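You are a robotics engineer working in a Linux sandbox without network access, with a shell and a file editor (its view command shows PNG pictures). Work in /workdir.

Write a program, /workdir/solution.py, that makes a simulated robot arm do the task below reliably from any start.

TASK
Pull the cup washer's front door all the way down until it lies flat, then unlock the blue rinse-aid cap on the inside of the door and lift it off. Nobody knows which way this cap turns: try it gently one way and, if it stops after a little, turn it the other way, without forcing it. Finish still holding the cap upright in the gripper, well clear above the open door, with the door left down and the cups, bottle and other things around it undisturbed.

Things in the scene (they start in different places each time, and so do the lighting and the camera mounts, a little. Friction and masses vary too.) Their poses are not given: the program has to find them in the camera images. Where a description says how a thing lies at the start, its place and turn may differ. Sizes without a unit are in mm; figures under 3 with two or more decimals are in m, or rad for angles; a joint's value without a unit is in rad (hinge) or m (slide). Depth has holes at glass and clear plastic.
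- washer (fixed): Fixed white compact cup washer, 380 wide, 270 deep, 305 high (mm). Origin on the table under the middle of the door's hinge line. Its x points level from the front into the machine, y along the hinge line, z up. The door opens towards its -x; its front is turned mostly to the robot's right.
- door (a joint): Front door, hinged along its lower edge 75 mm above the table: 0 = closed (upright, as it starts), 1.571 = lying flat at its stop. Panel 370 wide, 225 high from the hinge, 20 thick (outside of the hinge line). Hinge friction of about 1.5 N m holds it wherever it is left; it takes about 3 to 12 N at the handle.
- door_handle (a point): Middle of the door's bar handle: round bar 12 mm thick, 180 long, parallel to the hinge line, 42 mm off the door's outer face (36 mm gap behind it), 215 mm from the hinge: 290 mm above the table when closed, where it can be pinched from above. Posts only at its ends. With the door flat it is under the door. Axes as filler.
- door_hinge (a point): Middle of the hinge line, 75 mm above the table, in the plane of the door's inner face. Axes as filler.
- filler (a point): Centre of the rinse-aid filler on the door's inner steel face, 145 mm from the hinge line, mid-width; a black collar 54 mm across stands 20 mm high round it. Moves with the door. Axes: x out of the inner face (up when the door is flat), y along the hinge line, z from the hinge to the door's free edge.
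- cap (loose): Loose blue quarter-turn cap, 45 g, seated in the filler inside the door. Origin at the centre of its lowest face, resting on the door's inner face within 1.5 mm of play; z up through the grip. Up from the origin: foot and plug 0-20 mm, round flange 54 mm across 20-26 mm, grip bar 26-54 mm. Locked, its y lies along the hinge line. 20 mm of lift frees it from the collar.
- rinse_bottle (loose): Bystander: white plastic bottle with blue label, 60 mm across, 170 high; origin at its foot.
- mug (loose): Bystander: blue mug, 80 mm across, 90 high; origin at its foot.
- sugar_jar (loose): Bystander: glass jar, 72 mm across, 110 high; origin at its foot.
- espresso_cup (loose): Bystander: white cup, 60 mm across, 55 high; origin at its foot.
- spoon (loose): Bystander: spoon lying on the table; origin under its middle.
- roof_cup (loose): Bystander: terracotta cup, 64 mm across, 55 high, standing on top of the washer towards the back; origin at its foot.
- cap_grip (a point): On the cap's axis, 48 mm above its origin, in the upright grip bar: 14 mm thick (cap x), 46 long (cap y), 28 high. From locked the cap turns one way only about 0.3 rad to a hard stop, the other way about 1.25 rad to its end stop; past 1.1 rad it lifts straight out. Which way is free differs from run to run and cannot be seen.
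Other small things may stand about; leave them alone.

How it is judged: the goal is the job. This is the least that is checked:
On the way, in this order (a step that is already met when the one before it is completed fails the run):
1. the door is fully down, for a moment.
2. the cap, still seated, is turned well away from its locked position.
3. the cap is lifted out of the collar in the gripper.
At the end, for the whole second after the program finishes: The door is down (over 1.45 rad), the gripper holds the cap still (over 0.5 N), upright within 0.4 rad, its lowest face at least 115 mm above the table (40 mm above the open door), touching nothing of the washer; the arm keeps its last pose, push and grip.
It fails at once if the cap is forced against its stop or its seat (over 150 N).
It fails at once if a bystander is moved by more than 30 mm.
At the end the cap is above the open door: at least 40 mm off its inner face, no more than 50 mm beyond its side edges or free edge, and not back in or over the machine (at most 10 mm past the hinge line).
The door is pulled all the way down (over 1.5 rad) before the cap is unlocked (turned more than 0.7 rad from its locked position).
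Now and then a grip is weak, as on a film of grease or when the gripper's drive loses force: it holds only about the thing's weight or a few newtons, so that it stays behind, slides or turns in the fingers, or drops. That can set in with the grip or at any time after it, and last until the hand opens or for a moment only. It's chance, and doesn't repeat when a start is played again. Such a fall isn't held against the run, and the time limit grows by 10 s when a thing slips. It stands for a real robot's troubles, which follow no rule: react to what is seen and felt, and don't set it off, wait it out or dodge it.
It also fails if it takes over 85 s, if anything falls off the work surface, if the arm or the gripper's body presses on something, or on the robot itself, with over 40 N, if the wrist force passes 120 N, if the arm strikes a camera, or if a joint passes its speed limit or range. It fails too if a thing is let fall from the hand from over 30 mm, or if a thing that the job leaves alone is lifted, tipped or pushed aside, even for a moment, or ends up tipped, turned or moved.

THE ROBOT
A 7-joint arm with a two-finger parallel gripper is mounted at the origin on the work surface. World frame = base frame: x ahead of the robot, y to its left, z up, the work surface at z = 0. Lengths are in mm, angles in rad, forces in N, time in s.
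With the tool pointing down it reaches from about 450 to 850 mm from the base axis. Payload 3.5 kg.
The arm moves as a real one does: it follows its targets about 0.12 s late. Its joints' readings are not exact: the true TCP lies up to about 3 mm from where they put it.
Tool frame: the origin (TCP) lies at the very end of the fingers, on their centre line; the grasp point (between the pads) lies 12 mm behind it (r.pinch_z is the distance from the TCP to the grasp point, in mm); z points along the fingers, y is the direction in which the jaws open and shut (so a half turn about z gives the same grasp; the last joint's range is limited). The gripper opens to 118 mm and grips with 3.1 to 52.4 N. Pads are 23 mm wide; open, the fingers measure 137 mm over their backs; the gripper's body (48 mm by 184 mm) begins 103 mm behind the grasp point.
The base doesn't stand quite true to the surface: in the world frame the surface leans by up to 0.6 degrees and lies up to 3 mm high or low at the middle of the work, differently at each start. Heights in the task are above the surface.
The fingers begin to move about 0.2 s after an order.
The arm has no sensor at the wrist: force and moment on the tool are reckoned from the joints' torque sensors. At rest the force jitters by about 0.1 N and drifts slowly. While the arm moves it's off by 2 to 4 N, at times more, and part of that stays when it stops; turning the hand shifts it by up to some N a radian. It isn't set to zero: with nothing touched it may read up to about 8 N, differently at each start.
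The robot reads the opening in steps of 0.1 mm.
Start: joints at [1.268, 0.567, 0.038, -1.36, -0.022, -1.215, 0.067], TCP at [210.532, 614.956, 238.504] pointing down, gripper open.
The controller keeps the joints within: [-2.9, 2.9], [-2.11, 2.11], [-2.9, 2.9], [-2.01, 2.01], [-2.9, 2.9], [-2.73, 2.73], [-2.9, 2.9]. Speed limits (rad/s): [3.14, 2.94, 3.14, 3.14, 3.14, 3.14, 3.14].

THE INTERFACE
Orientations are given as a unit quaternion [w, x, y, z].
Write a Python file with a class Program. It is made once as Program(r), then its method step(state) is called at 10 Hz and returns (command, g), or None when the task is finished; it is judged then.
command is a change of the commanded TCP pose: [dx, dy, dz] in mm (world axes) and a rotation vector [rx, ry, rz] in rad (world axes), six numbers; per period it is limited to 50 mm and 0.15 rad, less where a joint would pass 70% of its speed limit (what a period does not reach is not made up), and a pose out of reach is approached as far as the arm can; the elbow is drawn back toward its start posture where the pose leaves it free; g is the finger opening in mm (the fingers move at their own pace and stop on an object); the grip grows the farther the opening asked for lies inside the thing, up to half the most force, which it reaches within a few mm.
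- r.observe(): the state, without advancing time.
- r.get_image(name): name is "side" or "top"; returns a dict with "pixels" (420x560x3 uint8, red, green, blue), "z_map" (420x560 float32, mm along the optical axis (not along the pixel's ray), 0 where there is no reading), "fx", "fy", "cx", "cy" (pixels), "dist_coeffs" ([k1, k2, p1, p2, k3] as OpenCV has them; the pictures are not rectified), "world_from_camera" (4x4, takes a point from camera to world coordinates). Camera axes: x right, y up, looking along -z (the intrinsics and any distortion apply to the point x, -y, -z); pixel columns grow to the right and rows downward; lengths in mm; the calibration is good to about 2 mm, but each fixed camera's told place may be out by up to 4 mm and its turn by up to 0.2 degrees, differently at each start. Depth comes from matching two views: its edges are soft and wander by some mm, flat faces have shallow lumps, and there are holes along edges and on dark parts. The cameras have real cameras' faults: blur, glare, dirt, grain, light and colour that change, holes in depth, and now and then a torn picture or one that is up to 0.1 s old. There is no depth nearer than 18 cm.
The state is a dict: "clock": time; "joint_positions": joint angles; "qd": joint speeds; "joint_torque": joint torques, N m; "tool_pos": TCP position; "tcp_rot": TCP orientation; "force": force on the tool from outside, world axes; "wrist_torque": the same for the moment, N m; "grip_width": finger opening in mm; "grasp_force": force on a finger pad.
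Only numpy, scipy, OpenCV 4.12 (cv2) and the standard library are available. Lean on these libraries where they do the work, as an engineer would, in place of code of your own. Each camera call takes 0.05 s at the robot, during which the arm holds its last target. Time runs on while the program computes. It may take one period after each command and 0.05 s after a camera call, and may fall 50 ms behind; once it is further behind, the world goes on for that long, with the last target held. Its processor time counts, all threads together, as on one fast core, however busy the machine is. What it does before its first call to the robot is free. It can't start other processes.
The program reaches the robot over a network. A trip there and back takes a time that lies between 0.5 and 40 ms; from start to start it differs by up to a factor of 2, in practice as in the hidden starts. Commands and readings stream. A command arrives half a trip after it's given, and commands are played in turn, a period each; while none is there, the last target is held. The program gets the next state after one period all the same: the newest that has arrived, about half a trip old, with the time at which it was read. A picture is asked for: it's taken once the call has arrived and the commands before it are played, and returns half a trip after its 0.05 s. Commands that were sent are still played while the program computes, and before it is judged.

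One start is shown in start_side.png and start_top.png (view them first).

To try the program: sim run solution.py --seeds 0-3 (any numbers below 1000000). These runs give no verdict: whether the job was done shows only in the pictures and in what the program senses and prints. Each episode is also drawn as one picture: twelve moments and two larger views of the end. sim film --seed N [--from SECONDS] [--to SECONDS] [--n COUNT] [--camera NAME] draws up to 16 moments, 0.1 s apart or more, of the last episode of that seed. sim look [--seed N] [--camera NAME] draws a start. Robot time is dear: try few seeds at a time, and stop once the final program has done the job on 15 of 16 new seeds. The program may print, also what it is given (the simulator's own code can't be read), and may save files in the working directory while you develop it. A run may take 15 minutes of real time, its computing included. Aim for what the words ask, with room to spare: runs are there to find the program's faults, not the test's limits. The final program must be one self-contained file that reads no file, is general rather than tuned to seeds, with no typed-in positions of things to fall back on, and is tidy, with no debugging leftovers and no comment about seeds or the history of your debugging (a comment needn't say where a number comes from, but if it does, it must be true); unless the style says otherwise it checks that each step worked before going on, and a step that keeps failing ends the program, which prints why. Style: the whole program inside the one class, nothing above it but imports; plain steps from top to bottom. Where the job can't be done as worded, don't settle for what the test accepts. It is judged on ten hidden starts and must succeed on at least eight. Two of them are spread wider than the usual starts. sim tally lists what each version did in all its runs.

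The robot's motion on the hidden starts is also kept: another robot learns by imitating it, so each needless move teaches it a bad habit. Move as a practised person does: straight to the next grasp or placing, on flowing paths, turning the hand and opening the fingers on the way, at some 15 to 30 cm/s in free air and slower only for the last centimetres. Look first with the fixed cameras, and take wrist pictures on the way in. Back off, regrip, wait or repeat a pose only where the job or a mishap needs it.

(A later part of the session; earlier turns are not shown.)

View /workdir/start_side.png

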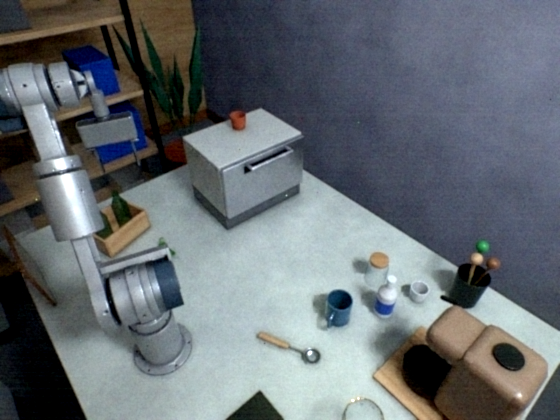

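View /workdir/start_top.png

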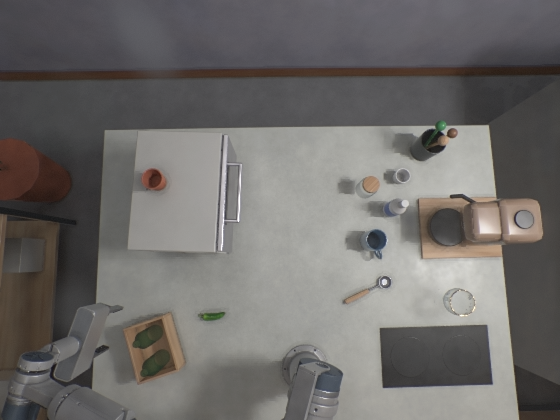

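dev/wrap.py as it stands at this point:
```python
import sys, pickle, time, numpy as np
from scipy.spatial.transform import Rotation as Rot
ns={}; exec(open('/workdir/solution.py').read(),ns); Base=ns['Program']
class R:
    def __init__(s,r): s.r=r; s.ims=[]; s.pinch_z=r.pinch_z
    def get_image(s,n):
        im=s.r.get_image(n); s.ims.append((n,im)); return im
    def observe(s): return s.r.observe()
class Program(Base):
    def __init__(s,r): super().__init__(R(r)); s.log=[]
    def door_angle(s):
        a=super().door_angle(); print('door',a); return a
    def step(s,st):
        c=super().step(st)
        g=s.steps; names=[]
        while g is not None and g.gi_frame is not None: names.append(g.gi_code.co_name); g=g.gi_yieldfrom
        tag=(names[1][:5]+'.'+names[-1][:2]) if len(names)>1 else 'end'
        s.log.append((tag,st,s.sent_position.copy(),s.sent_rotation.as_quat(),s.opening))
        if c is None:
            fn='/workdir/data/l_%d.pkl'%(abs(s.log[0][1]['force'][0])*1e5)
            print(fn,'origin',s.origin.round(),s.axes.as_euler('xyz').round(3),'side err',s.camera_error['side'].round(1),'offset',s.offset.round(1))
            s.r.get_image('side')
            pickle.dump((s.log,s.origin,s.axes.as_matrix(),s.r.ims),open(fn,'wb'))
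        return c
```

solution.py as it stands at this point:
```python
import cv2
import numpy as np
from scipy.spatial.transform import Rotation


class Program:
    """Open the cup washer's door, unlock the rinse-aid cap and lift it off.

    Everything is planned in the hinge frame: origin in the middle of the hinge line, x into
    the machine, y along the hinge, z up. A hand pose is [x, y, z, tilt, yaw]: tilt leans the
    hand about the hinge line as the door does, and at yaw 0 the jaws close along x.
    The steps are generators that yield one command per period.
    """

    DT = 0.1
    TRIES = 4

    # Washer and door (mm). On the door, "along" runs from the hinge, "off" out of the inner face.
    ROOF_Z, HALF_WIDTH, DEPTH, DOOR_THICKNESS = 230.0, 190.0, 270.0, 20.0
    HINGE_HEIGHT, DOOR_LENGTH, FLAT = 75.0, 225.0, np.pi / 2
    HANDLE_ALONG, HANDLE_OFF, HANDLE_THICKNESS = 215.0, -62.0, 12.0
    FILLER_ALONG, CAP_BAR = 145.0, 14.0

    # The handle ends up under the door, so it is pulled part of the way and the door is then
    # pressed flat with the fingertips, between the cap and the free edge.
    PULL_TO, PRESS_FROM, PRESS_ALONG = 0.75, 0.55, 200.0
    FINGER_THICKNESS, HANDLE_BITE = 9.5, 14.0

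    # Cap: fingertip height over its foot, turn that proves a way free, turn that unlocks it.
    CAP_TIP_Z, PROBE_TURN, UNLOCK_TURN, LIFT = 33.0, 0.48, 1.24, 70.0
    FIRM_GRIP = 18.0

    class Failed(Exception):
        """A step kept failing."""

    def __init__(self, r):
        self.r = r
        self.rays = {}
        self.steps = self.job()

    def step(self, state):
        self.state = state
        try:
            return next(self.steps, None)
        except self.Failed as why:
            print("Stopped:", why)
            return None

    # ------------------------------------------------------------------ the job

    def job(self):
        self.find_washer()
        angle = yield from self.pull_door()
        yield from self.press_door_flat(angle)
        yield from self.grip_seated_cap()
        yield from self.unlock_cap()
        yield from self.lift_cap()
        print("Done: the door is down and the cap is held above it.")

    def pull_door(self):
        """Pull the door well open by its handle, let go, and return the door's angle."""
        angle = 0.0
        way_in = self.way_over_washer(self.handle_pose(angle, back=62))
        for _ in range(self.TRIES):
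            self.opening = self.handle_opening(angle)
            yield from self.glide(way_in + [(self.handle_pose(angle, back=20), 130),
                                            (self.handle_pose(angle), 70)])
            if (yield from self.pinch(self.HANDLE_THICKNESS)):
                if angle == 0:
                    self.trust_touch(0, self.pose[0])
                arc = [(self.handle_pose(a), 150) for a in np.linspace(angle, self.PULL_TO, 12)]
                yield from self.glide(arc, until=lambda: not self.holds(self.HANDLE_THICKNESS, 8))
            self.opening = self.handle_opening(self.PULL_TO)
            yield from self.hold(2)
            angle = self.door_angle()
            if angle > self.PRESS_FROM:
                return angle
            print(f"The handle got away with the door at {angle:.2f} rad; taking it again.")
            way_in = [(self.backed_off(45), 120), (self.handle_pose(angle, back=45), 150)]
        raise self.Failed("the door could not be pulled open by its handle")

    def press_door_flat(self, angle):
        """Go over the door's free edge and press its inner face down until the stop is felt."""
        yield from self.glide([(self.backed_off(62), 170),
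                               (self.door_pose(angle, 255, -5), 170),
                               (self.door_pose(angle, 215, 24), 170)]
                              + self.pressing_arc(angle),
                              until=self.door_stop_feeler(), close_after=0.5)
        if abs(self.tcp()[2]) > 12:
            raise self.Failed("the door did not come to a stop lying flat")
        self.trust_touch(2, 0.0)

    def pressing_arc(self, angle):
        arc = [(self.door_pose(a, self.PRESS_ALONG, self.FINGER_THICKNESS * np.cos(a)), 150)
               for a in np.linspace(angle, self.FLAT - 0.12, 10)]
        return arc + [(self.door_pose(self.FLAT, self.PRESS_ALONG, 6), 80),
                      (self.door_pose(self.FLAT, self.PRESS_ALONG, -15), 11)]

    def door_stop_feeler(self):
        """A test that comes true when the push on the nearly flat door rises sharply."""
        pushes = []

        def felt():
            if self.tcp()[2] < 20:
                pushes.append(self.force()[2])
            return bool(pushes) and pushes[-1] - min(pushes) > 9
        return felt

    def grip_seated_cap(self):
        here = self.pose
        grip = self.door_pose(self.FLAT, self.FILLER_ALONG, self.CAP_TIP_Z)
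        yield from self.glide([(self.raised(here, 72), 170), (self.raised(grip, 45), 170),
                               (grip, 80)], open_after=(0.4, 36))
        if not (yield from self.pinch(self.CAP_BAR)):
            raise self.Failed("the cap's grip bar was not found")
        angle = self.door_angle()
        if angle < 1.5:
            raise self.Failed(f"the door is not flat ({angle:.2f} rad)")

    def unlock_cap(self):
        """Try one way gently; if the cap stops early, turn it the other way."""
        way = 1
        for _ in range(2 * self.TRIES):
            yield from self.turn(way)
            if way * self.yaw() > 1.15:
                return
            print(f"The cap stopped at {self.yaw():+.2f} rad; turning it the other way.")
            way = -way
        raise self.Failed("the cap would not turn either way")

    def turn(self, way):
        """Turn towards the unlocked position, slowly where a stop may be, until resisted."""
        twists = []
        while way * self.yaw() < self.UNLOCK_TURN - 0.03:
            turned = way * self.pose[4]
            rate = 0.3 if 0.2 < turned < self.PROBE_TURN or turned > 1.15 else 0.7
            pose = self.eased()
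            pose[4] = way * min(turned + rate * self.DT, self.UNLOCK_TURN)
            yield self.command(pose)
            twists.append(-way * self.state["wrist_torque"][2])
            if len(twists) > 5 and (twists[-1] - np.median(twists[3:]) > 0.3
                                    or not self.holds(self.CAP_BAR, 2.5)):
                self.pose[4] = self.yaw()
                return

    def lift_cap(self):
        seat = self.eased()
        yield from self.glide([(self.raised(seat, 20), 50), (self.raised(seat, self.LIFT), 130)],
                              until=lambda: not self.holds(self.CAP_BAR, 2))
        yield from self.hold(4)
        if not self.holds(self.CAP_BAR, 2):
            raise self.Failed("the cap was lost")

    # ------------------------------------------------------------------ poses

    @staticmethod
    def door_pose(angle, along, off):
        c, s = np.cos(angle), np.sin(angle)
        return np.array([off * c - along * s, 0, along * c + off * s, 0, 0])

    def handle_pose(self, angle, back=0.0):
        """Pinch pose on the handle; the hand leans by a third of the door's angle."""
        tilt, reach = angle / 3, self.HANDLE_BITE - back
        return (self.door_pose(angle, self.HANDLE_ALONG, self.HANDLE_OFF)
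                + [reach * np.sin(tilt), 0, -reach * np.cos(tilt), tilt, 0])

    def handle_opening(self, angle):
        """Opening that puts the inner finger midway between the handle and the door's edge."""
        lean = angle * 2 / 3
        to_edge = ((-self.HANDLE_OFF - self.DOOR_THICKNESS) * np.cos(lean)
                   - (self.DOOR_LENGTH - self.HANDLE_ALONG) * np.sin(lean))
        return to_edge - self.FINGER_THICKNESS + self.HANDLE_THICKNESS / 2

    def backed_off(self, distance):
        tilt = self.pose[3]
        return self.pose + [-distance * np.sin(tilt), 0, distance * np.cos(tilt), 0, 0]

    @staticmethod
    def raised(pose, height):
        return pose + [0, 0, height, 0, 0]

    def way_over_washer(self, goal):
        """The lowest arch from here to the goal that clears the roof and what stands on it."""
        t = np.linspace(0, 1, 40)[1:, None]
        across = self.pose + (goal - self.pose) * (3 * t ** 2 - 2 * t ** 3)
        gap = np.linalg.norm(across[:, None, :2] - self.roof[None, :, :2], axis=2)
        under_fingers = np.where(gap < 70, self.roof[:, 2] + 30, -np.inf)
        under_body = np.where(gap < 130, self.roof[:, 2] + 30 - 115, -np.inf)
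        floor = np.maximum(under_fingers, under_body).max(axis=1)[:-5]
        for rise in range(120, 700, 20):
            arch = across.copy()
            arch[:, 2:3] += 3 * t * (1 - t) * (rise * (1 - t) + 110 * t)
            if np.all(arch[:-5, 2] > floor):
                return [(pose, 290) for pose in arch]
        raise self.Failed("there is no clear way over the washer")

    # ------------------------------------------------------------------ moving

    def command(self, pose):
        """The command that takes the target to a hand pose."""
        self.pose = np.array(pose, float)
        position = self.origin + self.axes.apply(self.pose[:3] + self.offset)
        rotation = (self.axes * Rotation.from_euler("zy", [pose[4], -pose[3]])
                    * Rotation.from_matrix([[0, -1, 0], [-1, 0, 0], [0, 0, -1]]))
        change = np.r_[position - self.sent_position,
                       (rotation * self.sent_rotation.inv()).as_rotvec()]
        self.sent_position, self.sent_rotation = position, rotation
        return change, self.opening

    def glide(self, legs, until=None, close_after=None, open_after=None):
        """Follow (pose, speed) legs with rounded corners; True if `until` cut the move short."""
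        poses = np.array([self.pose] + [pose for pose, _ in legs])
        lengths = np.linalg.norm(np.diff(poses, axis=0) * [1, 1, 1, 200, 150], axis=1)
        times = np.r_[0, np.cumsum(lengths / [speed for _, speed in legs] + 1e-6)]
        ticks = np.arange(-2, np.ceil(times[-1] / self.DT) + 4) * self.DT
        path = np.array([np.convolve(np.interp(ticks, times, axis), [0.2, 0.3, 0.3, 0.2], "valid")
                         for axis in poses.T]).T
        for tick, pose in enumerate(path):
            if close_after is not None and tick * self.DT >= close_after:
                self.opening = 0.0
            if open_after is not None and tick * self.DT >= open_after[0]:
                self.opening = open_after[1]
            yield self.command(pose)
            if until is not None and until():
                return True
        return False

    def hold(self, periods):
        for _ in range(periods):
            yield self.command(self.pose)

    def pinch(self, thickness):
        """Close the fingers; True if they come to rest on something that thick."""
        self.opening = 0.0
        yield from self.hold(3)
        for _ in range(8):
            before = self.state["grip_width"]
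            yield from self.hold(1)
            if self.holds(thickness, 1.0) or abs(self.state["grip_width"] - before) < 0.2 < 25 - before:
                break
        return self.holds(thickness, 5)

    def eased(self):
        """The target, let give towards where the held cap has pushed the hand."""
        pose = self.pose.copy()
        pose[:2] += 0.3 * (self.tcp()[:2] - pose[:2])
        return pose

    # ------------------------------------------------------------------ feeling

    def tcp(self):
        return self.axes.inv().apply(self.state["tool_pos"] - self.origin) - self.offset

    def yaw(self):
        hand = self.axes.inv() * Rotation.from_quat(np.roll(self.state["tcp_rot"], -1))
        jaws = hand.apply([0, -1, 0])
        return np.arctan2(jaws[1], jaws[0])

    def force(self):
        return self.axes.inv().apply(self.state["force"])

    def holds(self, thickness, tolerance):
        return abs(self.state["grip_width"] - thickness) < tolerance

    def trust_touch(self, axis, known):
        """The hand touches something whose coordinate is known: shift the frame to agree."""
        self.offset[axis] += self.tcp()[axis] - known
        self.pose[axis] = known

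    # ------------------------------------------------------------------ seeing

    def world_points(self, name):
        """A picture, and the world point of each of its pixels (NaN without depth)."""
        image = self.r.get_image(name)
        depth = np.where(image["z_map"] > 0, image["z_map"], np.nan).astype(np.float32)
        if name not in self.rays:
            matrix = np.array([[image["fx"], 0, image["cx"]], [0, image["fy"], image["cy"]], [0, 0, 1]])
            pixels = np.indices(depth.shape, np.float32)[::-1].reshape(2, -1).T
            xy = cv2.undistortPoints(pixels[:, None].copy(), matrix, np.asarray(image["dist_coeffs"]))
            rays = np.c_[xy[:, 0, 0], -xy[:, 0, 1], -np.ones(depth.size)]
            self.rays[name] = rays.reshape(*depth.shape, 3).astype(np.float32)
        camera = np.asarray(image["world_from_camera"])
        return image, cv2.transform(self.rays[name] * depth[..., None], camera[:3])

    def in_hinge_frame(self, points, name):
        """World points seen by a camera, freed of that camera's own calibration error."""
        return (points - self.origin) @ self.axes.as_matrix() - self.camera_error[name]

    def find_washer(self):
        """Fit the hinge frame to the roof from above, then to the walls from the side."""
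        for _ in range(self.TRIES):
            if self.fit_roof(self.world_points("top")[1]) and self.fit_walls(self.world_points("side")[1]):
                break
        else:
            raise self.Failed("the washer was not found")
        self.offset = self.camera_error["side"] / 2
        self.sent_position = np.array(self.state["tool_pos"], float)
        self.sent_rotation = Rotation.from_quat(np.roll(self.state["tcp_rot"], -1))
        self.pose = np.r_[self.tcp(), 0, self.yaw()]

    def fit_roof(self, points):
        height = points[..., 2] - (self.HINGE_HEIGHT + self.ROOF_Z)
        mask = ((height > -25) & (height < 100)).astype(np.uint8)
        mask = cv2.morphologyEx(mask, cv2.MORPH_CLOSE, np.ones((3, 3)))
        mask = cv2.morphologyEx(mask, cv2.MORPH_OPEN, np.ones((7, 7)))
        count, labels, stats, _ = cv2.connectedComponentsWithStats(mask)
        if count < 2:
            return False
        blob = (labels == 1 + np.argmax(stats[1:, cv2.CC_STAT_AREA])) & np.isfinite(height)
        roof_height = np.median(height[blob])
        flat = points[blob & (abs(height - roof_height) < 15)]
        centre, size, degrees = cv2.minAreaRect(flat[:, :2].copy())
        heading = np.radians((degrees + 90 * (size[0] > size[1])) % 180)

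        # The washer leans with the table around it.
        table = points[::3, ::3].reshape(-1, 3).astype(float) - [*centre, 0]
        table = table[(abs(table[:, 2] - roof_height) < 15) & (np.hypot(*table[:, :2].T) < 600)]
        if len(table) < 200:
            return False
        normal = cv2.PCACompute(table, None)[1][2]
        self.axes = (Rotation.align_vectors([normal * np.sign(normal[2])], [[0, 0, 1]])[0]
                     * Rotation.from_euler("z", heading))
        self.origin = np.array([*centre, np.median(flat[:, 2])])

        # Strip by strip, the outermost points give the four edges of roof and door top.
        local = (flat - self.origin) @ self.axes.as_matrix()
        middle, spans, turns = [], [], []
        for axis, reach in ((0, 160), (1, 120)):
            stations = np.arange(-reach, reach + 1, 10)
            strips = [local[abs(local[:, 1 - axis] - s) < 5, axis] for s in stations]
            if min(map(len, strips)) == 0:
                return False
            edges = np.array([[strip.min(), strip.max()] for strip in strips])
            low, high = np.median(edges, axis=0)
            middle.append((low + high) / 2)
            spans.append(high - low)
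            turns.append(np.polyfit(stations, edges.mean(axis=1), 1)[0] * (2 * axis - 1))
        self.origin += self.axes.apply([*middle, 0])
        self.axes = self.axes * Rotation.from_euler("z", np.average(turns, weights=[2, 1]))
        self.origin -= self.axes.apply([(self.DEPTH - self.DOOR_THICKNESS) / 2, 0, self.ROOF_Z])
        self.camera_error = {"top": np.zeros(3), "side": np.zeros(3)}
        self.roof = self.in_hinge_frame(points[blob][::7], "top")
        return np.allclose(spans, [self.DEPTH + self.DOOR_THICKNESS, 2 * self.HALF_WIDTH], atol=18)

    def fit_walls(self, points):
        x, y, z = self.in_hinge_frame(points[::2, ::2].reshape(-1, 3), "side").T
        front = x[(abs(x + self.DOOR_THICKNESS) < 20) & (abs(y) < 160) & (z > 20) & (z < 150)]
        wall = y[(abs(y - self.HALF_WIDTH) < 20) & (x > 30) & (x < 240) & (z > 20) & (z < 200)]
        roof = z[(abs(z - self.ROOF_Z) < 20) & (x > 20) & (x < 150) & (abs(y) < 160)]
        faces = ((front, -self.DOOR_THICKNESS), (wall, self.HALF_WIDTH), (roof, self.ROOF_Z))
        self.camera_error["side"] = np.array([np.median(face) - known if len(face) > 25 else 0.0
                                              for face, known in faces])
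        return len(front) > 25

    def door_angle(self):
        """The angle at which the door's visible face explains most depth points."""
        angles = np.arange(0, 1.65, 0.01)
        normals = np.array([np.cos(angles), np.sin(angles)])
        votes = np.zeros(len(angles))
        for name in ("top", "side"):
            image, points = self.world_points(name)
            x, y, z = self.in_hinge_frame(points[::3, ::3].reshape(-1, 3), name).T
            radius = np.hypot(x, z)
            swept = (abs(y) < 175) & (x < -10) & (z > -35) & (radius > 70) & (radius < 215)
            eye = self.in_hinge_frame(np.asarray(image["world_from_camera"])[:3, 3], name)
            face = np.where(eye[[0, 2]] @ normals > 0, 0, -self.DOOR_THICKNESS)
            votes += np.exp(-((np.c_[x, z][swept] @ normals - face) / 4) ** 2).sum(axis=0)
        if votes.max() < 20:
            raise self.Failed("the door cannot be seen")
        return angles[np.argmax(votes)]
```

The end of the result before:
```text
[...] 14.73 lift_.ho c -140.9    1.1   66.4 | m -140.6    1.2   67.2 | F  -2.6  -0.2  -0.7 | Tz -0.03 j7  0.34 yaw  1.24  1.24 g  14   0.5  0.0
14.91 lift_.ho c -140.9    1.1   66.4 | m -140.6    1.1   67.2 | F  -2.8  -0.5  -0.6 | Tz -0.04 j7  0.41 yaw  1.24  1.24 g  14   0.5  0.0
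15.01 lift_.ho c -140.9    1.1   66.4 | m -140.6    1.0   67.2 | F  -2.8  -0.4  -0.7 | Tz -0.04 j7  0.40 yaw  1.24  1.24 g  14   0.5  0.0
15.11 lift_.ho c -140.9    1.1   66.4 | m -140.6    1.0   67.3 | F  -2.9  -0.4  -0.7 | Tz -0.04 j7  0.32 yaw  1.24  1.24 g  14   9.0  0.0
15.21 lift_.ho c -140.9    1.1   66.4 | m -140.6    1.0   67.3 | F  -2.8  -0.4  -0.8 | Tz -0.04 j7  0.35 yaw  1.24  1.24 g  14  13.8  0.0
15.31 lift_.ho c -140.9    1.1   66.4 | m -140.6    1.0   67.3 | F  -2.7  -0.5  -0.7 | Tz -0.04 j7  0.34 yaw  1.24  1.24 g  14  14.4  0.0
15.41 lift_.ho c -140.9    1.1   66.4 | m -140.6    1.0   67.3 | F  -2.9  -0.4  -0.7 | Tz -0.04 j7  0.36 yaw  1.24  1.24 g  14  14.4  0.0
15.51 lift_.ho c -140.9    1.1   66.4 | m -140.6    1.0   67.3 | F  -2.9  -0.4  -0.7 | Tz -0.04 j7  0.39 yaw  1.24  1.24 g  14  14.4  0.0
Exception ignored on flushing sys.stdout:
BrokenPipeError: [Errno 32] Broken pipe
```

```bash
cd /workdir; python3 - <<'E'
src=open('solution.py').read()
see=src[src.index('    # ------------------------------------------------------------------ seeing'):]
head='''import cv2
import numpy as np
from scipy.optimize import least_squares
from scipy.spatial.transform import Rotation


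class Program:
    """Open the cup washer's door, unlock the rinse-aid cap and lift it off.

    Everything is planned in the hinge frame: origin in the middle of the hinge line, x into
    the machine, y along the hinge, z up. A hand pose is [x, y, z, yaw, pitch, roll]; with all
    three angles at 0 the hand points down and the jaws close along x.
    The steps are generators that yield one command per period.
    """

    DT = 0.1
    TRIES = 4

    # Washer and door (mm). On the door, "along" runs from the hinge, "off" out of the inner face.
    ROOF_Z, HALF_WIDTH, DEPTH, DOOR_THICKNESS = 230.0, 190.0, 270.0, 20.0
    HINGE_HEIGHT, DOOR_LENGTH, FLAT = 75.0, 225.0, np.pi / 2
    HANDLE_ALONG, HANDLE_OFF, HANDLE_THICKNESS = 215.0, -62.0, 12.0
    FILLER_ALONG, CAP_BAR = 145.0, 14.0

    # The handle ends up under the door, so it is pulled part of the way and the door is then
    # pressed flat with the fingertips, between the cap and the free edge.
    PULL_TO, PRESS_FROM, PRESS_ALONG = 0.75, 0.55, 200.0
    FINGER_THICKNESS, HANDLE_BITE = 9.5, 14.0

    # The cap: fingertip height over its foot, opening round its bar, height it is lifted to;
    # the range of turn in which the early stop may be met, and the turn that unlocks it.
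    CAP_TIP_Z, CAP_OPENING, LIFT = 33.0, 38.0, 70.0
    STOP_ZONE, UNLOCK_TURN = (0.2, 0.46), 1.24

    FIRM_GRIP = 18.0  # N on a pad; a sound grip gives about 26

    class Failed(Exception):
        """A step kept failing."""

    def __init__(self, r):
        self.r = r
        self.rays = {}
        self.way = 1
        self.steps = self.job()

    def step(self, state):
        self.state = state
        try:
            return next(self.steps, None)
        except self.Failed as why:
            print("Stopped:", why)
            return None

    # ------------------------------------------------------------------ the job

    def job(self):
        self.find_washer()
        angle = yield from self.pull_door()
        yield from self.press_door_flat(angle)
        yield from self.take_cap()
        print("Done: the door is down and the cap is held above it.")

    def pull_door(self):
        """Pull the door well open by its handle, let go, and return the door's angle."""
        angle = 0.0
        way_in = self.way_over_washer(self.handle_pose(angle, back=62))
        for attempt in range(self.TRIES):
            self.opening = self.handle_opening(angle)
            bumped = yield from self.glide(way_in + [(self.handle_pose(angle, back=20), 120),
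                                                     (self.handle_pose(angle), 70)][bool(not way_in):],
                                           until=self.bump_feeler(20))
            pulled = False
            if not bumped and (yield from self.pinch(self.HANDLE_THICKNESS)):
                if attempt == 0:
                    self.trust_touch(0, self.pose[0])
                arc = [(self.handle_pose(a), 150) for a in np.linspace(angle, self.PULL_TO, 12)]
                pulled = not (yield from self.glide(
                    arc, until=lambda: not self.grips(self.HANDLE_THICKNESS)))
            astride = not bumped and self.state["grip_width"] > self.HANDLE_THICKNESS - 2
            self.opening = self.handle_opening(self.PULL_TO)
            yield from self.hold(2 if pulled else 6)
            angle = self.door_angle()
            if angle > self.PRESS_FROM:
                return angle
            print(f"No good hold on the handle, door at {angle:.2f} rad; taking it again.")
            way_in = [] if astride else [(self.backed_off(self.pose, 45), 120),
                                         (self.handle_pose(angle, back=45), 150)]
        raise self.Failed("the door could not be pulled open by its handle")

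    def press_door_flat(self, angle):
        """Go over the door's free edge and press its inner face down until the stop is felt."""
        way_in = [(self.backed_off(self.pose, 62), 170), (self.door_pose(angle, 255, -5), 170, 0.0)]
        for _ in range(self.TRIES):
            arc = [(self.door_pose(a, self.PRESS_ALONG, self.FINGER_THICKNESS * np.cos(a)), 150)
                   for a in np.linspace(min(angle, self.FLAT - 0.12), self.FLAT - 0.12, 10)]
            felt = yield from self.glide(
                way_in + [(self.door_pose(angle, 215, 24), 170)] + arc
                + [(self.door_pose(self.FLAT, self.PRESS_ALONG, 6), 80),
                   (self.door_pose(self.FLAT, self.PRESS_ALONG, -15), 11)],
                until=self.door_stop_feeler())
            if felt and abs(self.tcp()[2]) < 10:
                self.trust_touch(2, 0.0)
                return
            print("The door's stop was not felt where it should be; pressing again.")
            yield from self.glide([(self.raised(self.pose, 60), 150)])
            angle, way_in = self.door_angle(), []
        raise self.Failed("the door did not come to its stop lying flat")

    def take_cap(self):
        """Grip, unlock and lift the cap; take it again from wherever a slip leaves it."""
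        grip, seated = self.door_pose(self.FLAT, self.FILLER_ALONG, self.CAP_TIP_Z), True
        way_in = [(self.raised(self.pose, 72), 170),
                  (self.raised(grip, 45), 170, self.CAP_OPENING), (grip, 80)]
        for _ in range(self.TRIES + 1):
            yield from self.glide(way_in, until=self.bump_feeler(15))
            self.free_force = self.force()
            if (yield from self.pinch(self.CAP_BAR)):
                if seated:
                    yield from self.unlock_cap()
                grip = self.eased()
                if (yield from self.lift_cap(grip)):
                    return
                print("The cap slipped or stuck on the way up; taking it again.")
                back_in_place = yield from self.give_back(grip)
                if back_in_place and seated:
                    way_in = [(grip, 80)]
                    continue
            grip, seated = yield from self.look_for_cap()
            above = self.backed_off(grip, 50)
            way_in = [(self.raised(above, 20), 220), (above, 150), (grip, 70)]
        raise self.Failed("the cap could not be lifted off and held")

    def unlock_cap(self):
        """Try one way gently; if the cap stops early, turn it the other way."""
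        for _ in range(2 * self.TRIES):
            yield from self.turn()
            if self.state["grasp_force"] < self.FIRM_GRIP:
                print("The grip on the cap is weak; gripping again.")
                yield from self.let_go()
                if not (yield from self.pinch(self.CAP_BAR)):
                    raise self.Failed("the cap's grip bar was lost while turning it")
            elif self.way * self.yaw() > 1.15:
                return
            else:
                print(f"The cap stopped at {self.yaw():+.2f} rad; turning it the other way.")
                self.way = -self.way
        raise self.Failed("the cap could not be unlocked")

    def turn(self):
        """Turn until unlocked, resisted or weakly held; slowly where a stop may be."""
        twists = []
        while self.way * self.yaw() < self.UNLOCK_TURN - 0.04:
            turned = self.way * self.pose[3]
            careful = self.STOP_ZONE[0] < turned < self.STOP_ZONE[1] or turned > 1.15
            pose = self.eased()
            pose[3] = self.way * min(turned + (0.27 if careful else 0.8) * self.DT, self.UNLOCK_TURN)
            yield self.command(pose)
            # The moment reading wanders as the hand turns, so only a quick rise counts.
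            twists.append(-self.way * self.state["wrist_torque"][2])
            resisted = len(twists) > 4 and (
                twists[-1] - min(twists[3:][-5:]) > (0.48 if careful else 0.9)
                or self.state["grip_width"] > self.CAP_BAR + 0.5)
            if resisted:
                self.pose[3] = self.yaw()
            if resisted or self.state["grasp_force"] < self.FIRM_GRIP:
                return

    def lift_cap(self, grip):
        """Draw the cap out along its axis and up; True if it ends held still over the flat door."""
        out = self.backed_off(grip, 20)
        top = np.r_[np.clip(out[0], -self.DOOR_LENGTH, -125), out[1], self.CAP_TIP_Z + self.LIFT,
                    out[3], 0, 0]

        def trouble():
            return not self.grips(self.CAP_BAR) or self.free_force[2] - self.force()[2] > 20

        if (yield from self.glide([(out, 55), (top, 130)], until=trouble)):
            return False
        yield from self.hold(3)
        sag = self.cap_sag()
        door_flat = self.door_angle() > 1.5
        yield from self.hold(1)
        sag_now = self.cap_sag()
        yield from self.hold(1)
        sliding = sag is not None and sag_now is not None and (sag_now > 14 or sag_now - sag > 3)
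        return door_flat and not sliding and not trouble()

    def give_back(self, grip):
        """Lower the cap if it is still in the hand, and open; True if it is where it was taken."""
        if self.state["grip_width"] > self.CAP_BAR - 1:
            self.pose[:3] = self.tcp()
            near = self.backed_off(grip, min(25, self.tcp()[2] - grip[2]))
            bumped = yield from self.glide([(near, 110), (grip, 30)], until=self.bump_feeler(10))
            if bumped:
                self.pose[:3] = self.tcp()
            yield from self.let_go()
            return self.tcp()[2] - grip[2] < 4
        # Fingers that lose the bar this low have not had the cap out of its collar.
        stayed_behind = self.tcp()[2] - grip[2] < 36
        yield from self.let_go()
        return stayed_behind

    def look_for_cap(self):
        """Take the hand out of the top camera's view; return the cap's grip pose and if seated."""
        self.opening = self.CAP_OPENING + 6
        clear = np.r_[self.pose[:2], 130, self.pose[3], 0, 0]
        yield from self.glide([(clear, 150), (np.r_[-330, 0, 160, clear[3:]], 250)])
        yield from self.hold(2)
        for _ in range(self.TRIES):
            cap = self.cap_pose()
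            if cap is not None:
                break
        else:
            raise self.Failed("the dropped cap cannot be seen on the door")
        lean = np.hypot(*cap[4:])
        if lean > 0.8:
            raise self.Failed("the dropped cap lies on its side")
        seated = cap[2] < 4 and lean < 0.15 and np.hypot(cap[0] + self.FILLER_ALONG, cap[1]) < 8
        if seated:
            cap[2], cap[4:] = 0.0, 0.0
        return self.backed_off(cap, self.CAP_TIP_Z), seated

    # ------------------------------------------------------------------ poses

    @staticmethod
    def door_pose(angle, along, off):
        c, s = np.cos(angle), np.sin(angle)
        return np.array([off * c - along * s, 0, along * c + off * s, 0, 0, 0])

    def handle_pose(self, angle, back=0.0):
        """Pinch pose on the handle; the hand leans by a third of the door's angle."""
        pose = self.door_pose(angle, self.HANDLE_ALONG, self.HANDLE_OFF)
        pose[4] = -angle / 3
        return self.backed_off(pose, back - self.HANDLE_BITE)

    def handle_opening(self, angle):
        """Opening that puts the inner finger midway between the handle and the door's edge."""
        lean = angle * 2 / 3
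        to_edge = ((-self.HANDLE_OFF - self.DOOR_THICKNESS) * np.cos(lean)
                   - (self.DOOR_LENGTH - self.HANDLE_ALONG) * np.sin(lean))
        return to_edge - self.FINGER_THICKNESS + self.HANDLE_THICKNESS / 2

    @staticmethod
    def backed_off(pose, distance):
        return pose + np.r_[Rotation.from_euler("zyx", pose[3:]).apply([0, 0, distance]), 0, 0, 0]

    @staticmethod
    def raised(pose, height):
        return pose + [0, 0, height, 0, 0, 0]

    def way_over_washer(self, goal):
        """The lowest arch from here to the goal that clears the roof and what stands on it."""
        t = np.linspace(0, 1, 40)[1:, None]
        across = self.pose + (goal - self.pose) * (3 * t ** 2 - 2 * t ** 3)
        gap = np.linalg.norm(across[:, None, :2] - self.roof[None, :, :2], axis=2)
        under_fingers = np.where(gap < 70, self.roof[:, 2] + 30, -np.inf)
        under_body = np.where(gap < 130, self.roof[:, 2] + 30 - 115, -np.inf)
        floor = np.maximum(under_fingers, under_body).max(axis=1)
        speeds = np.interp(t[:, 0], [0.7, 1.0], [290, 140])
        for rise in range(120, 700, 20):
            arch = across.copy()
            arch[:, 2:3] += 3 * t * (1 - t) * (rise * (1 - t) + 110 * t)
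            if np.all(arch[:-5, 2] > floor[:-5]):
                return list(zip(arch, speeds))
        raise self.Failed("there is no clear way over the washer")

    # ------------------------------------------------------------------ moving

    def command(self, pose):
        """The command that takes the target to a hand pose."""
        self.pose = np.array(pose, float)
        position = self.origin + self.axes.apply(self.pose[:3] + self.offset)
        rotation = (self.axes * Rotation.from_euler("zyx", self.pose[3:])
                    * Rotation.from_matrix([[0, -1, 0], [-1, 0, 0], [0, 0, -1]]))
        change = np.r_[position - self.sent_position,
                       (rotation * self.sent_rotation.inv()).as_rotvec()]
        self.sent_position, self.sent_rotation = position, rotation
        return change, self.opening

    def glide(self, legs, until=None):
        """Follow legs of (pose, mm/s[, opening]) with rounded corners; True if cut short."""
        poses = np.array([self.pose] + [leg[0] for leg in legs])
        lengths = np.linalg.norm(np.diff(poses, axis=0) * [1, 1, 1, 150, 200, 200], axis=1)
        times = np.r_[0, np.cumsum(lengths / [leg[1] for leg in legs] + 1e-6)]
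        ticks = np.arange(-2, np.ceil(times[-1] / self.DT) + 4) * self.DT
        path = np.array([np.convolve(np.interp(ticks, times, axis), [0.2, 0.3, 0.3, 0.2], "valid")
                         for axis in poses.T]).T
        for now, pose in zip(ticks[2:], path):
            for start, leg in zip(times, legs):
                if len(leg) > 2 and now >= start:
                    self.opening = leg[2]
            yield self.command(pose)
            if until is not None and until():
                return True
        return False

    def hold(self, periods):
        for _ in range(periods):
            yield self.command(self.pose)

    def pinch(self, thickness):
        """Close the fingers; True if they come to rest on something that thick."""
        self.opening = 0.0
        for _ in range(10):
            yield from self.hold(1)
            if self.state["grip_width"] < thickness + 1:
                break
        return abs(self.state["grip_width"] - thickness) < 4

    def let_go(self):
        self.opening = self.CAP_OPENING
        for _ in range(10):
            yield from self.hold(1)
            if self.state["grip_width"] > self.CAP_BAR + 6:
                break

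    def eased(self):
        """The target, giving way to where the seated cap pushes the hand."""
        pose = self.pose.copy()
        pose[:2] += 0.3 * (self.tcp()[:2] - pose[:2])
        push = self.force()[2] - self.free_force[2]
        pose[2] += np.clip(0.025 * (push - np.clip(push, -3, 6)), -0.8, 0.8)
        return pose

    # ------------------------------------------------------------------ feeling

    def tcp(self):
        return self.axes.inv().apply(self.state["tool_pos"] - self.origin) - self.offset

    def yaw(self):
        hand = self.axes.inv() * Rotation.from_quat(np.roll(self.state["tcp_rot"], -1))
        jaws = hand.apply([0, -1, 0])
        return np.arctan2(jaws[1], jaws[0])

    def force(self):
        return self.axes.inv().apply(self.state["force"])

    def grips(self, thickness):
        return (abs(self.state["grip_width"] - thickness) < 4
                and self.state["grasp_force"] > self.FIRM_GRIP)

    def bump_feeler(self, newtons):
        """A test that comes true when the upward push on the hand quickly rises by this much."""
        pushes = []

        def felt():
            pushes.append(self.force()[2])
            return len(pushes) > 5 and pushes[-1] - min(pushes[-6:]) > newtons
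        return felt

    def door_stop_feeler(self):
        """A bump test that is keener once the door is nearly flat."""
        blunt, keen = self.bump_feeler(30), self.bump_feeler(9)
        return lambda: (keen() and self.tcp()[2] < 20) | blunt()

    def trust_touch(self, axis, known):
        """The hand touches something whose coordinate is known: shift the frame to agree."""
        self.offset[axis] += self.tcp()[axis] - known
        self.pose[axis] = known

'''
see=see.replace("np.r_[self.tcp(), 0, self.yaw()]","np.r_[self.tcp(), self.yaw(), 0, 0]")
tail='''
    @staticmethod
    def blue(pixels):
        """Which of these pixels are much bluer than most of them."""
        blueness = np.log((pixels[:, 2] + 15.0) / (pixels[:, 0] + 15.0))
        return blueness > np.median(blueness) + 0.35

    def cap_sag(self):
        """How far below its place in the fingers the side camera sees the cap; None if unseen."""
        image = self.r.get_image("side")
        camera = np.asarray(image["world_from_camera"])
        flange = self.tcp() - [0, 0, self.CAP_TIP_Z - 23] + self.camera_error["side"]
        seen = (self.origin + self.axes.apply(flange) - camera[:3, 3]) @ camera[:3, :3]
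        offsets = self.rays["side"][..., :2] * -seen[2] - seen[:2]
        near = (abs(offsets[..., 0]) < 50) & (abs(offsets[..., 1]) < 55)
        blue = self.blue(image["pixels"][near])
        return -offsets[near][blue, 1].mean() / camera[2, 1] if blue.sum() > 30 else None

    def cap_pose(self):
        """Fit the cap's shape to the blue depth points above the door; None if there is no fit."""
        image, points = self.world_points("top")
        points = self.in_hinge_frame(points.reshape(-1, 3), "top")
        x, y, z = points.T
        on_door = (x > -self.DOOR_LENGTH - 25) & (x < -5) & (abs(y) < 200) & (z > -10) & (z < 95)
        if on_door.sum() < 200:
            return None
        points = points[on_door][self.blue(image["pixels"].reshape(-1, 3)[on_door])]
        points = points[points[:, 2] > 10]
        if len(points) < 50:
            return None
        points = points[np.linalg.norm(points - np.median(points, axis=0), axis=1) < 50]

        def outside(excess):
            return np.linalg.norm(np.maximum(excess, 0), axis=1) + np.minimum(excess.max(axis=1), 0)

        def misfit(pose):
            local = Rotation.from_euler("zyx", pose[3:]).apply(points - pose[:3], inverse=True)
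            flange = outside(np.c_[np.hypot(*local[:, :2].T) - 27, abs(local[:, 2] - 23) - 3])
            bar = outside(abs(local - [0, 0, 40]) - [self.CAP_BAR / 2, 23, 14])
            return np.minimum(flange, bar)

        foot = points.mean(axis=0) - [0, 0, 35]
        fit = min((least_squares(misfit, np.r_[foot, yaw, 0, 0], loss="soft_l1", max_nfev=30,
                                 x_scale=[1, 1, 1, 0.03, 0.03, 0.03])
                   for yaw in self.pose[3] + np.arange(-2, 2) * np.pi / 4), key=lambda f: f.cost)
        # The bar looks the same after a half turn: take the yaw nearest the hand's.
        fit.x[3] -= np.pi * np.round((fit.x[3] - self.pose[3]) / np.pi)
        return fit.x if np.median(abs(fit.fun)) < 3 else None
'''
open('solution.py','w').write(head+see+tail)
E
cat > dev/t2.py <<'E'
import sys,glob,pickle,time,numpy as np
from scipy.spatial.transform import Rotation as Rot
sys.path.insert(0,'/workdir'); from solution import Program
np.set_printoptions(precision=2,suppress=True)
for f in sorted(glob.glob('/workdir/data/drop/l_*')):
    log,H,W,ims=pickle.load(open(f,'rb'))
    q=[]
    class R:
        def get_image(s,n): a,b=q.pop(0); assert a==n; return b
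    p=Program(R()); p.state=log[0][1]; q+=ims[:2]; p.find_washer()
    p.pose[3]=1.24*np.sign(log[-1][1]['joint_positions'][6])*-1
    if '146000' in f: continue
    q+=[ims[-3]];t=time.process_time(); c=p.cap_pose(); print(f[-12:],c,round(time.process_time()-t,2))
    k=[i for i,l in enumerate(log) if l[4]==14.4][0]; p.state=log[k][1]
    q+=[ims[-5],ims[-4]]; print('   sag',p.cap_sag(),p.cap_sag(),p.tcp())
E
mkdir data/drop; mv data/l_* data/drop; python3 dev/t2.py
```

```text
l_112656.pkl [-143.36    5.43   -1.49    1.32   -0.01    0.08] 0.72
   sag 36.36417411151685 33.337620347995305 [-144.05    0.55   66.58]
/l_15894.pkl [-143.44    3.33    0.07   -1.22   -0.02    0.09] 0.61
   sag 6.63750903443145 30.154666150328175 [-146.57   -1.71   65.67]
/l_55853.pkl [-146.11    0.89    8.08   -1.48   -0.05    0.07] 0.58
   sag 5.565349662699278 55.54498626478351 [-142.49   -1.05  106.02]
l_583578.pkl [-146.01    1.62   -0.44   -1.19    0.15    0.12] 0.68
   sag 12.584502303388 37.03583155416581 [-141.96   -4.26   66.49]
/l_74765.pkl [-148.28   -1.04   -1.07   -0.79    0.06   -0.03] 0.62
   sag 1.1911716333925078 51.22576814526602 [-147.18   -1.26  103.83]
```

```bash
cd /workdir; python3 - <<'E'
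s=open('solution.py').read()
def rep(a,b):
    global s
    assert s.count(a)==1,a
    s=s.replace(a,b)
rep('''        way_in = self.way_over_washer(self.handle_pose(angle, back=62))
''','''        way_in = self.way_over_washer(self.handle_pose(0, back=62)) + [(self.handle_pose(0, back=20), 120)]
''')
rep('''way_in + [(self.handle_pose(angle, back=20), 120),
                                                     (self.handle_pose(angle), 70)][bool(not way_in):],
''','''way_in + [(self.handle_pose(angle), 70)],
''')
rep('''        grip, seated = self.door_pose(self.FLAT, self.FILLER_ALONG, self.CAP_TIP_Z), True
''','''        seat = self.door_pose(self.FLAT, self.FILLER_ALONG, self.CAP_TIP_Z)
        grip, seated = seat, True
''')
rep('''                    yield from self.unlock_cap()
                grip = self.eased()
''','''                    yield from self.unlock_cap()
                    grip = seat = self.eased()
''')
rep("self.look_for_cap()","self.look_for_cap(seat)")
rep("look_for_cap(self)","look_for_cap(self, seat)")
rep('''        lean = np.hypot(*cap[4:])
        if lean > 0.8:
            raise self.Failed("the dropped cap lies on its side")
        seated = cap[2] < 4 and lean < 0.15 and np.hypot(cap[0] + self.FILLER_ALONG, cap[1]) < 8
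        if seated:
            cap[2], cap[4:] = 0.0, 0.0
        return self.backed_off(cap, self.CAP_TIP_Z), seated
''','''        if np.hypot(*cap[4:]) > 0.8:
            raise self.Failed("the dropped cap lies on its side")
        if cap[2] < 4 and np.hypot(cap[0] + self.FILLER_ALONG, cap[1]) < 12:
            return np.r_[seat[:3], cap[3], 0, 0], True
        return self.backed_off(cap, self.CAP_TIP_Z), False
''')
rep("sag_now > 14","sag_now > 16")
open('solution.py','w').write(s)
w=open('dev/wrap.py').read()
w=w.replace("    def step(s,st):","""    def cap_sag(s):
        a=super().cap_sag(); print('sag',a and round(a,1),end='; '); return a
    def cap_pose(s):
        a=super().cap_pose(); print('cap',None if a is None else a.round(2)); return a
    def step(s,st):""").replace("print('door',a)","print('door',round(a,2),end='; ')").replace("tag=(names[1][:5]","names=names[1:] if len(names)>3 or names[2:3]==['turn'] else names\n        tag=(names[1][:5]")
open('dev/wrap.py','w').write(w)
E
sim run dev/wrap.py --seeds 9-14 | grep -v drawn
```

```text
seed 9: ran (17.81 s)
  peaks (forces smoothed over 0.04 s; joint_speed as a share of its limit): {'wrist_N': 24.23, 'joint_speed': 0.23}
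  printed:
    door 0.74; The grip on the cap is weak; gripping again.
    sag -0.5; door 1.57; sag -0.1; Done: the door is down and the cap is held above it.
    /workdir/data/l_146000.pkl origin [515.  68.  77.] [0.007 0.004 1.563] side err [ 4.2  7.6 -4.8] offset [-1.8  3.8 -1.7]
seed 10: ran (16.97 s)
  peaks (forces smoothed over 0.04 s; joint_speed as a share of its limit): {'wrist_N': 32.07, 'joint_speed': 0.23}
  printed:
    door 0.73; sag 1.2; door 1.57; sag -1.0; Done: the door is down and the cap is held above it.
    /workdir/data/l_204112.pkl origin [643. 196.  75.] [ 0.01  -0.003  1.191] side err [8.5 2.  0.1] offset [1.  1.  1.7]
seed 11: ran (18.57 s)
  peaks (forces smoothed over 0.04 s; joint_speed as a share of its limit): {'wrist_N': 36.08, 'joint_speed': 0.7}
  printed:
    door 0.75; The cap stopped at +0.32 rad; turning it the other way.
    sag 4.0; door 1.56; sag 4.2; Done: the door is down and the cap is held above it.
    /workdir/data/l_285317.pkl origin [456. 262.  76.] [-0.003  0.002  1.122] side err [-0.4  0.   2.4] offset [ 2.   0.  -5.5]
seed 12: ran (25.76 s)
  peaks (forces smoothed over 0.04 s; joint_speed as a share of its limit): {'wrist_N': 33.07, 'joint_speed': 0.53}
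  printed:
    door 0.74; The cap stopped at +0.30 rad; turning it the other way.
    The cap stopped at -0.23 rad; turning it the other way.
    The cap stopped at +0.29 rad; turning it the other way.
    sag -0.3; door 1.56; sag 3.8; The cap slipped or stuck on the way up; taking it again.
    The cap slipped or stuck on the way up; taking it again.
    sag 6.9; door 1.56; sag 9.0; Done: the door is down and the cap is held above it.
    /workdir/data/l_351798.pkl origin [456. 276.  75.] [-7.000e-03 -1.000e-03  1.214e+00] side err [-3.6  0.   1.9] offset [-2.5  0.  -0.2]
seed 13: ran (18.0 s)
  peaks (forces smoothed over 0.04 s; joint_speed as a share of its limit): {'wrist_N': 34.74, 'joint_speed': 0.28}
  printed:
    door 0.73; The cap stopped at +0.30 rad; turning it the other way.
    sag 2.0; door 1.57; sag 0.2; Done: the door is down and the cap is held above it.
    /workdir/data/l_255311.pkl origin [559. 132.  74.] [ 6.000e-03 -1.000e-03  1.264e+00] side err [-2.3  4.3  1.4] offset [-2.7  2.2  1.8]
seed 14: ran (16.77 s)
  peaks (forces smoothed over 0.04 s; joint_speed as a share of its limit): {'wrist_N': 35.7, 'joint_speed': 0.26}
  printed:
    door 0.73; sag 0.9; door 1.57; sag 1.7; Done: the door is down and the cap is held above it.
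    /workdir/data/l_248241.pkl origin [512. 224.  75.] [-0.004  0.004  1.615] side err [-0.9  2.  -1.9] offset [-2.1  1.  -0.4]
6 run
```

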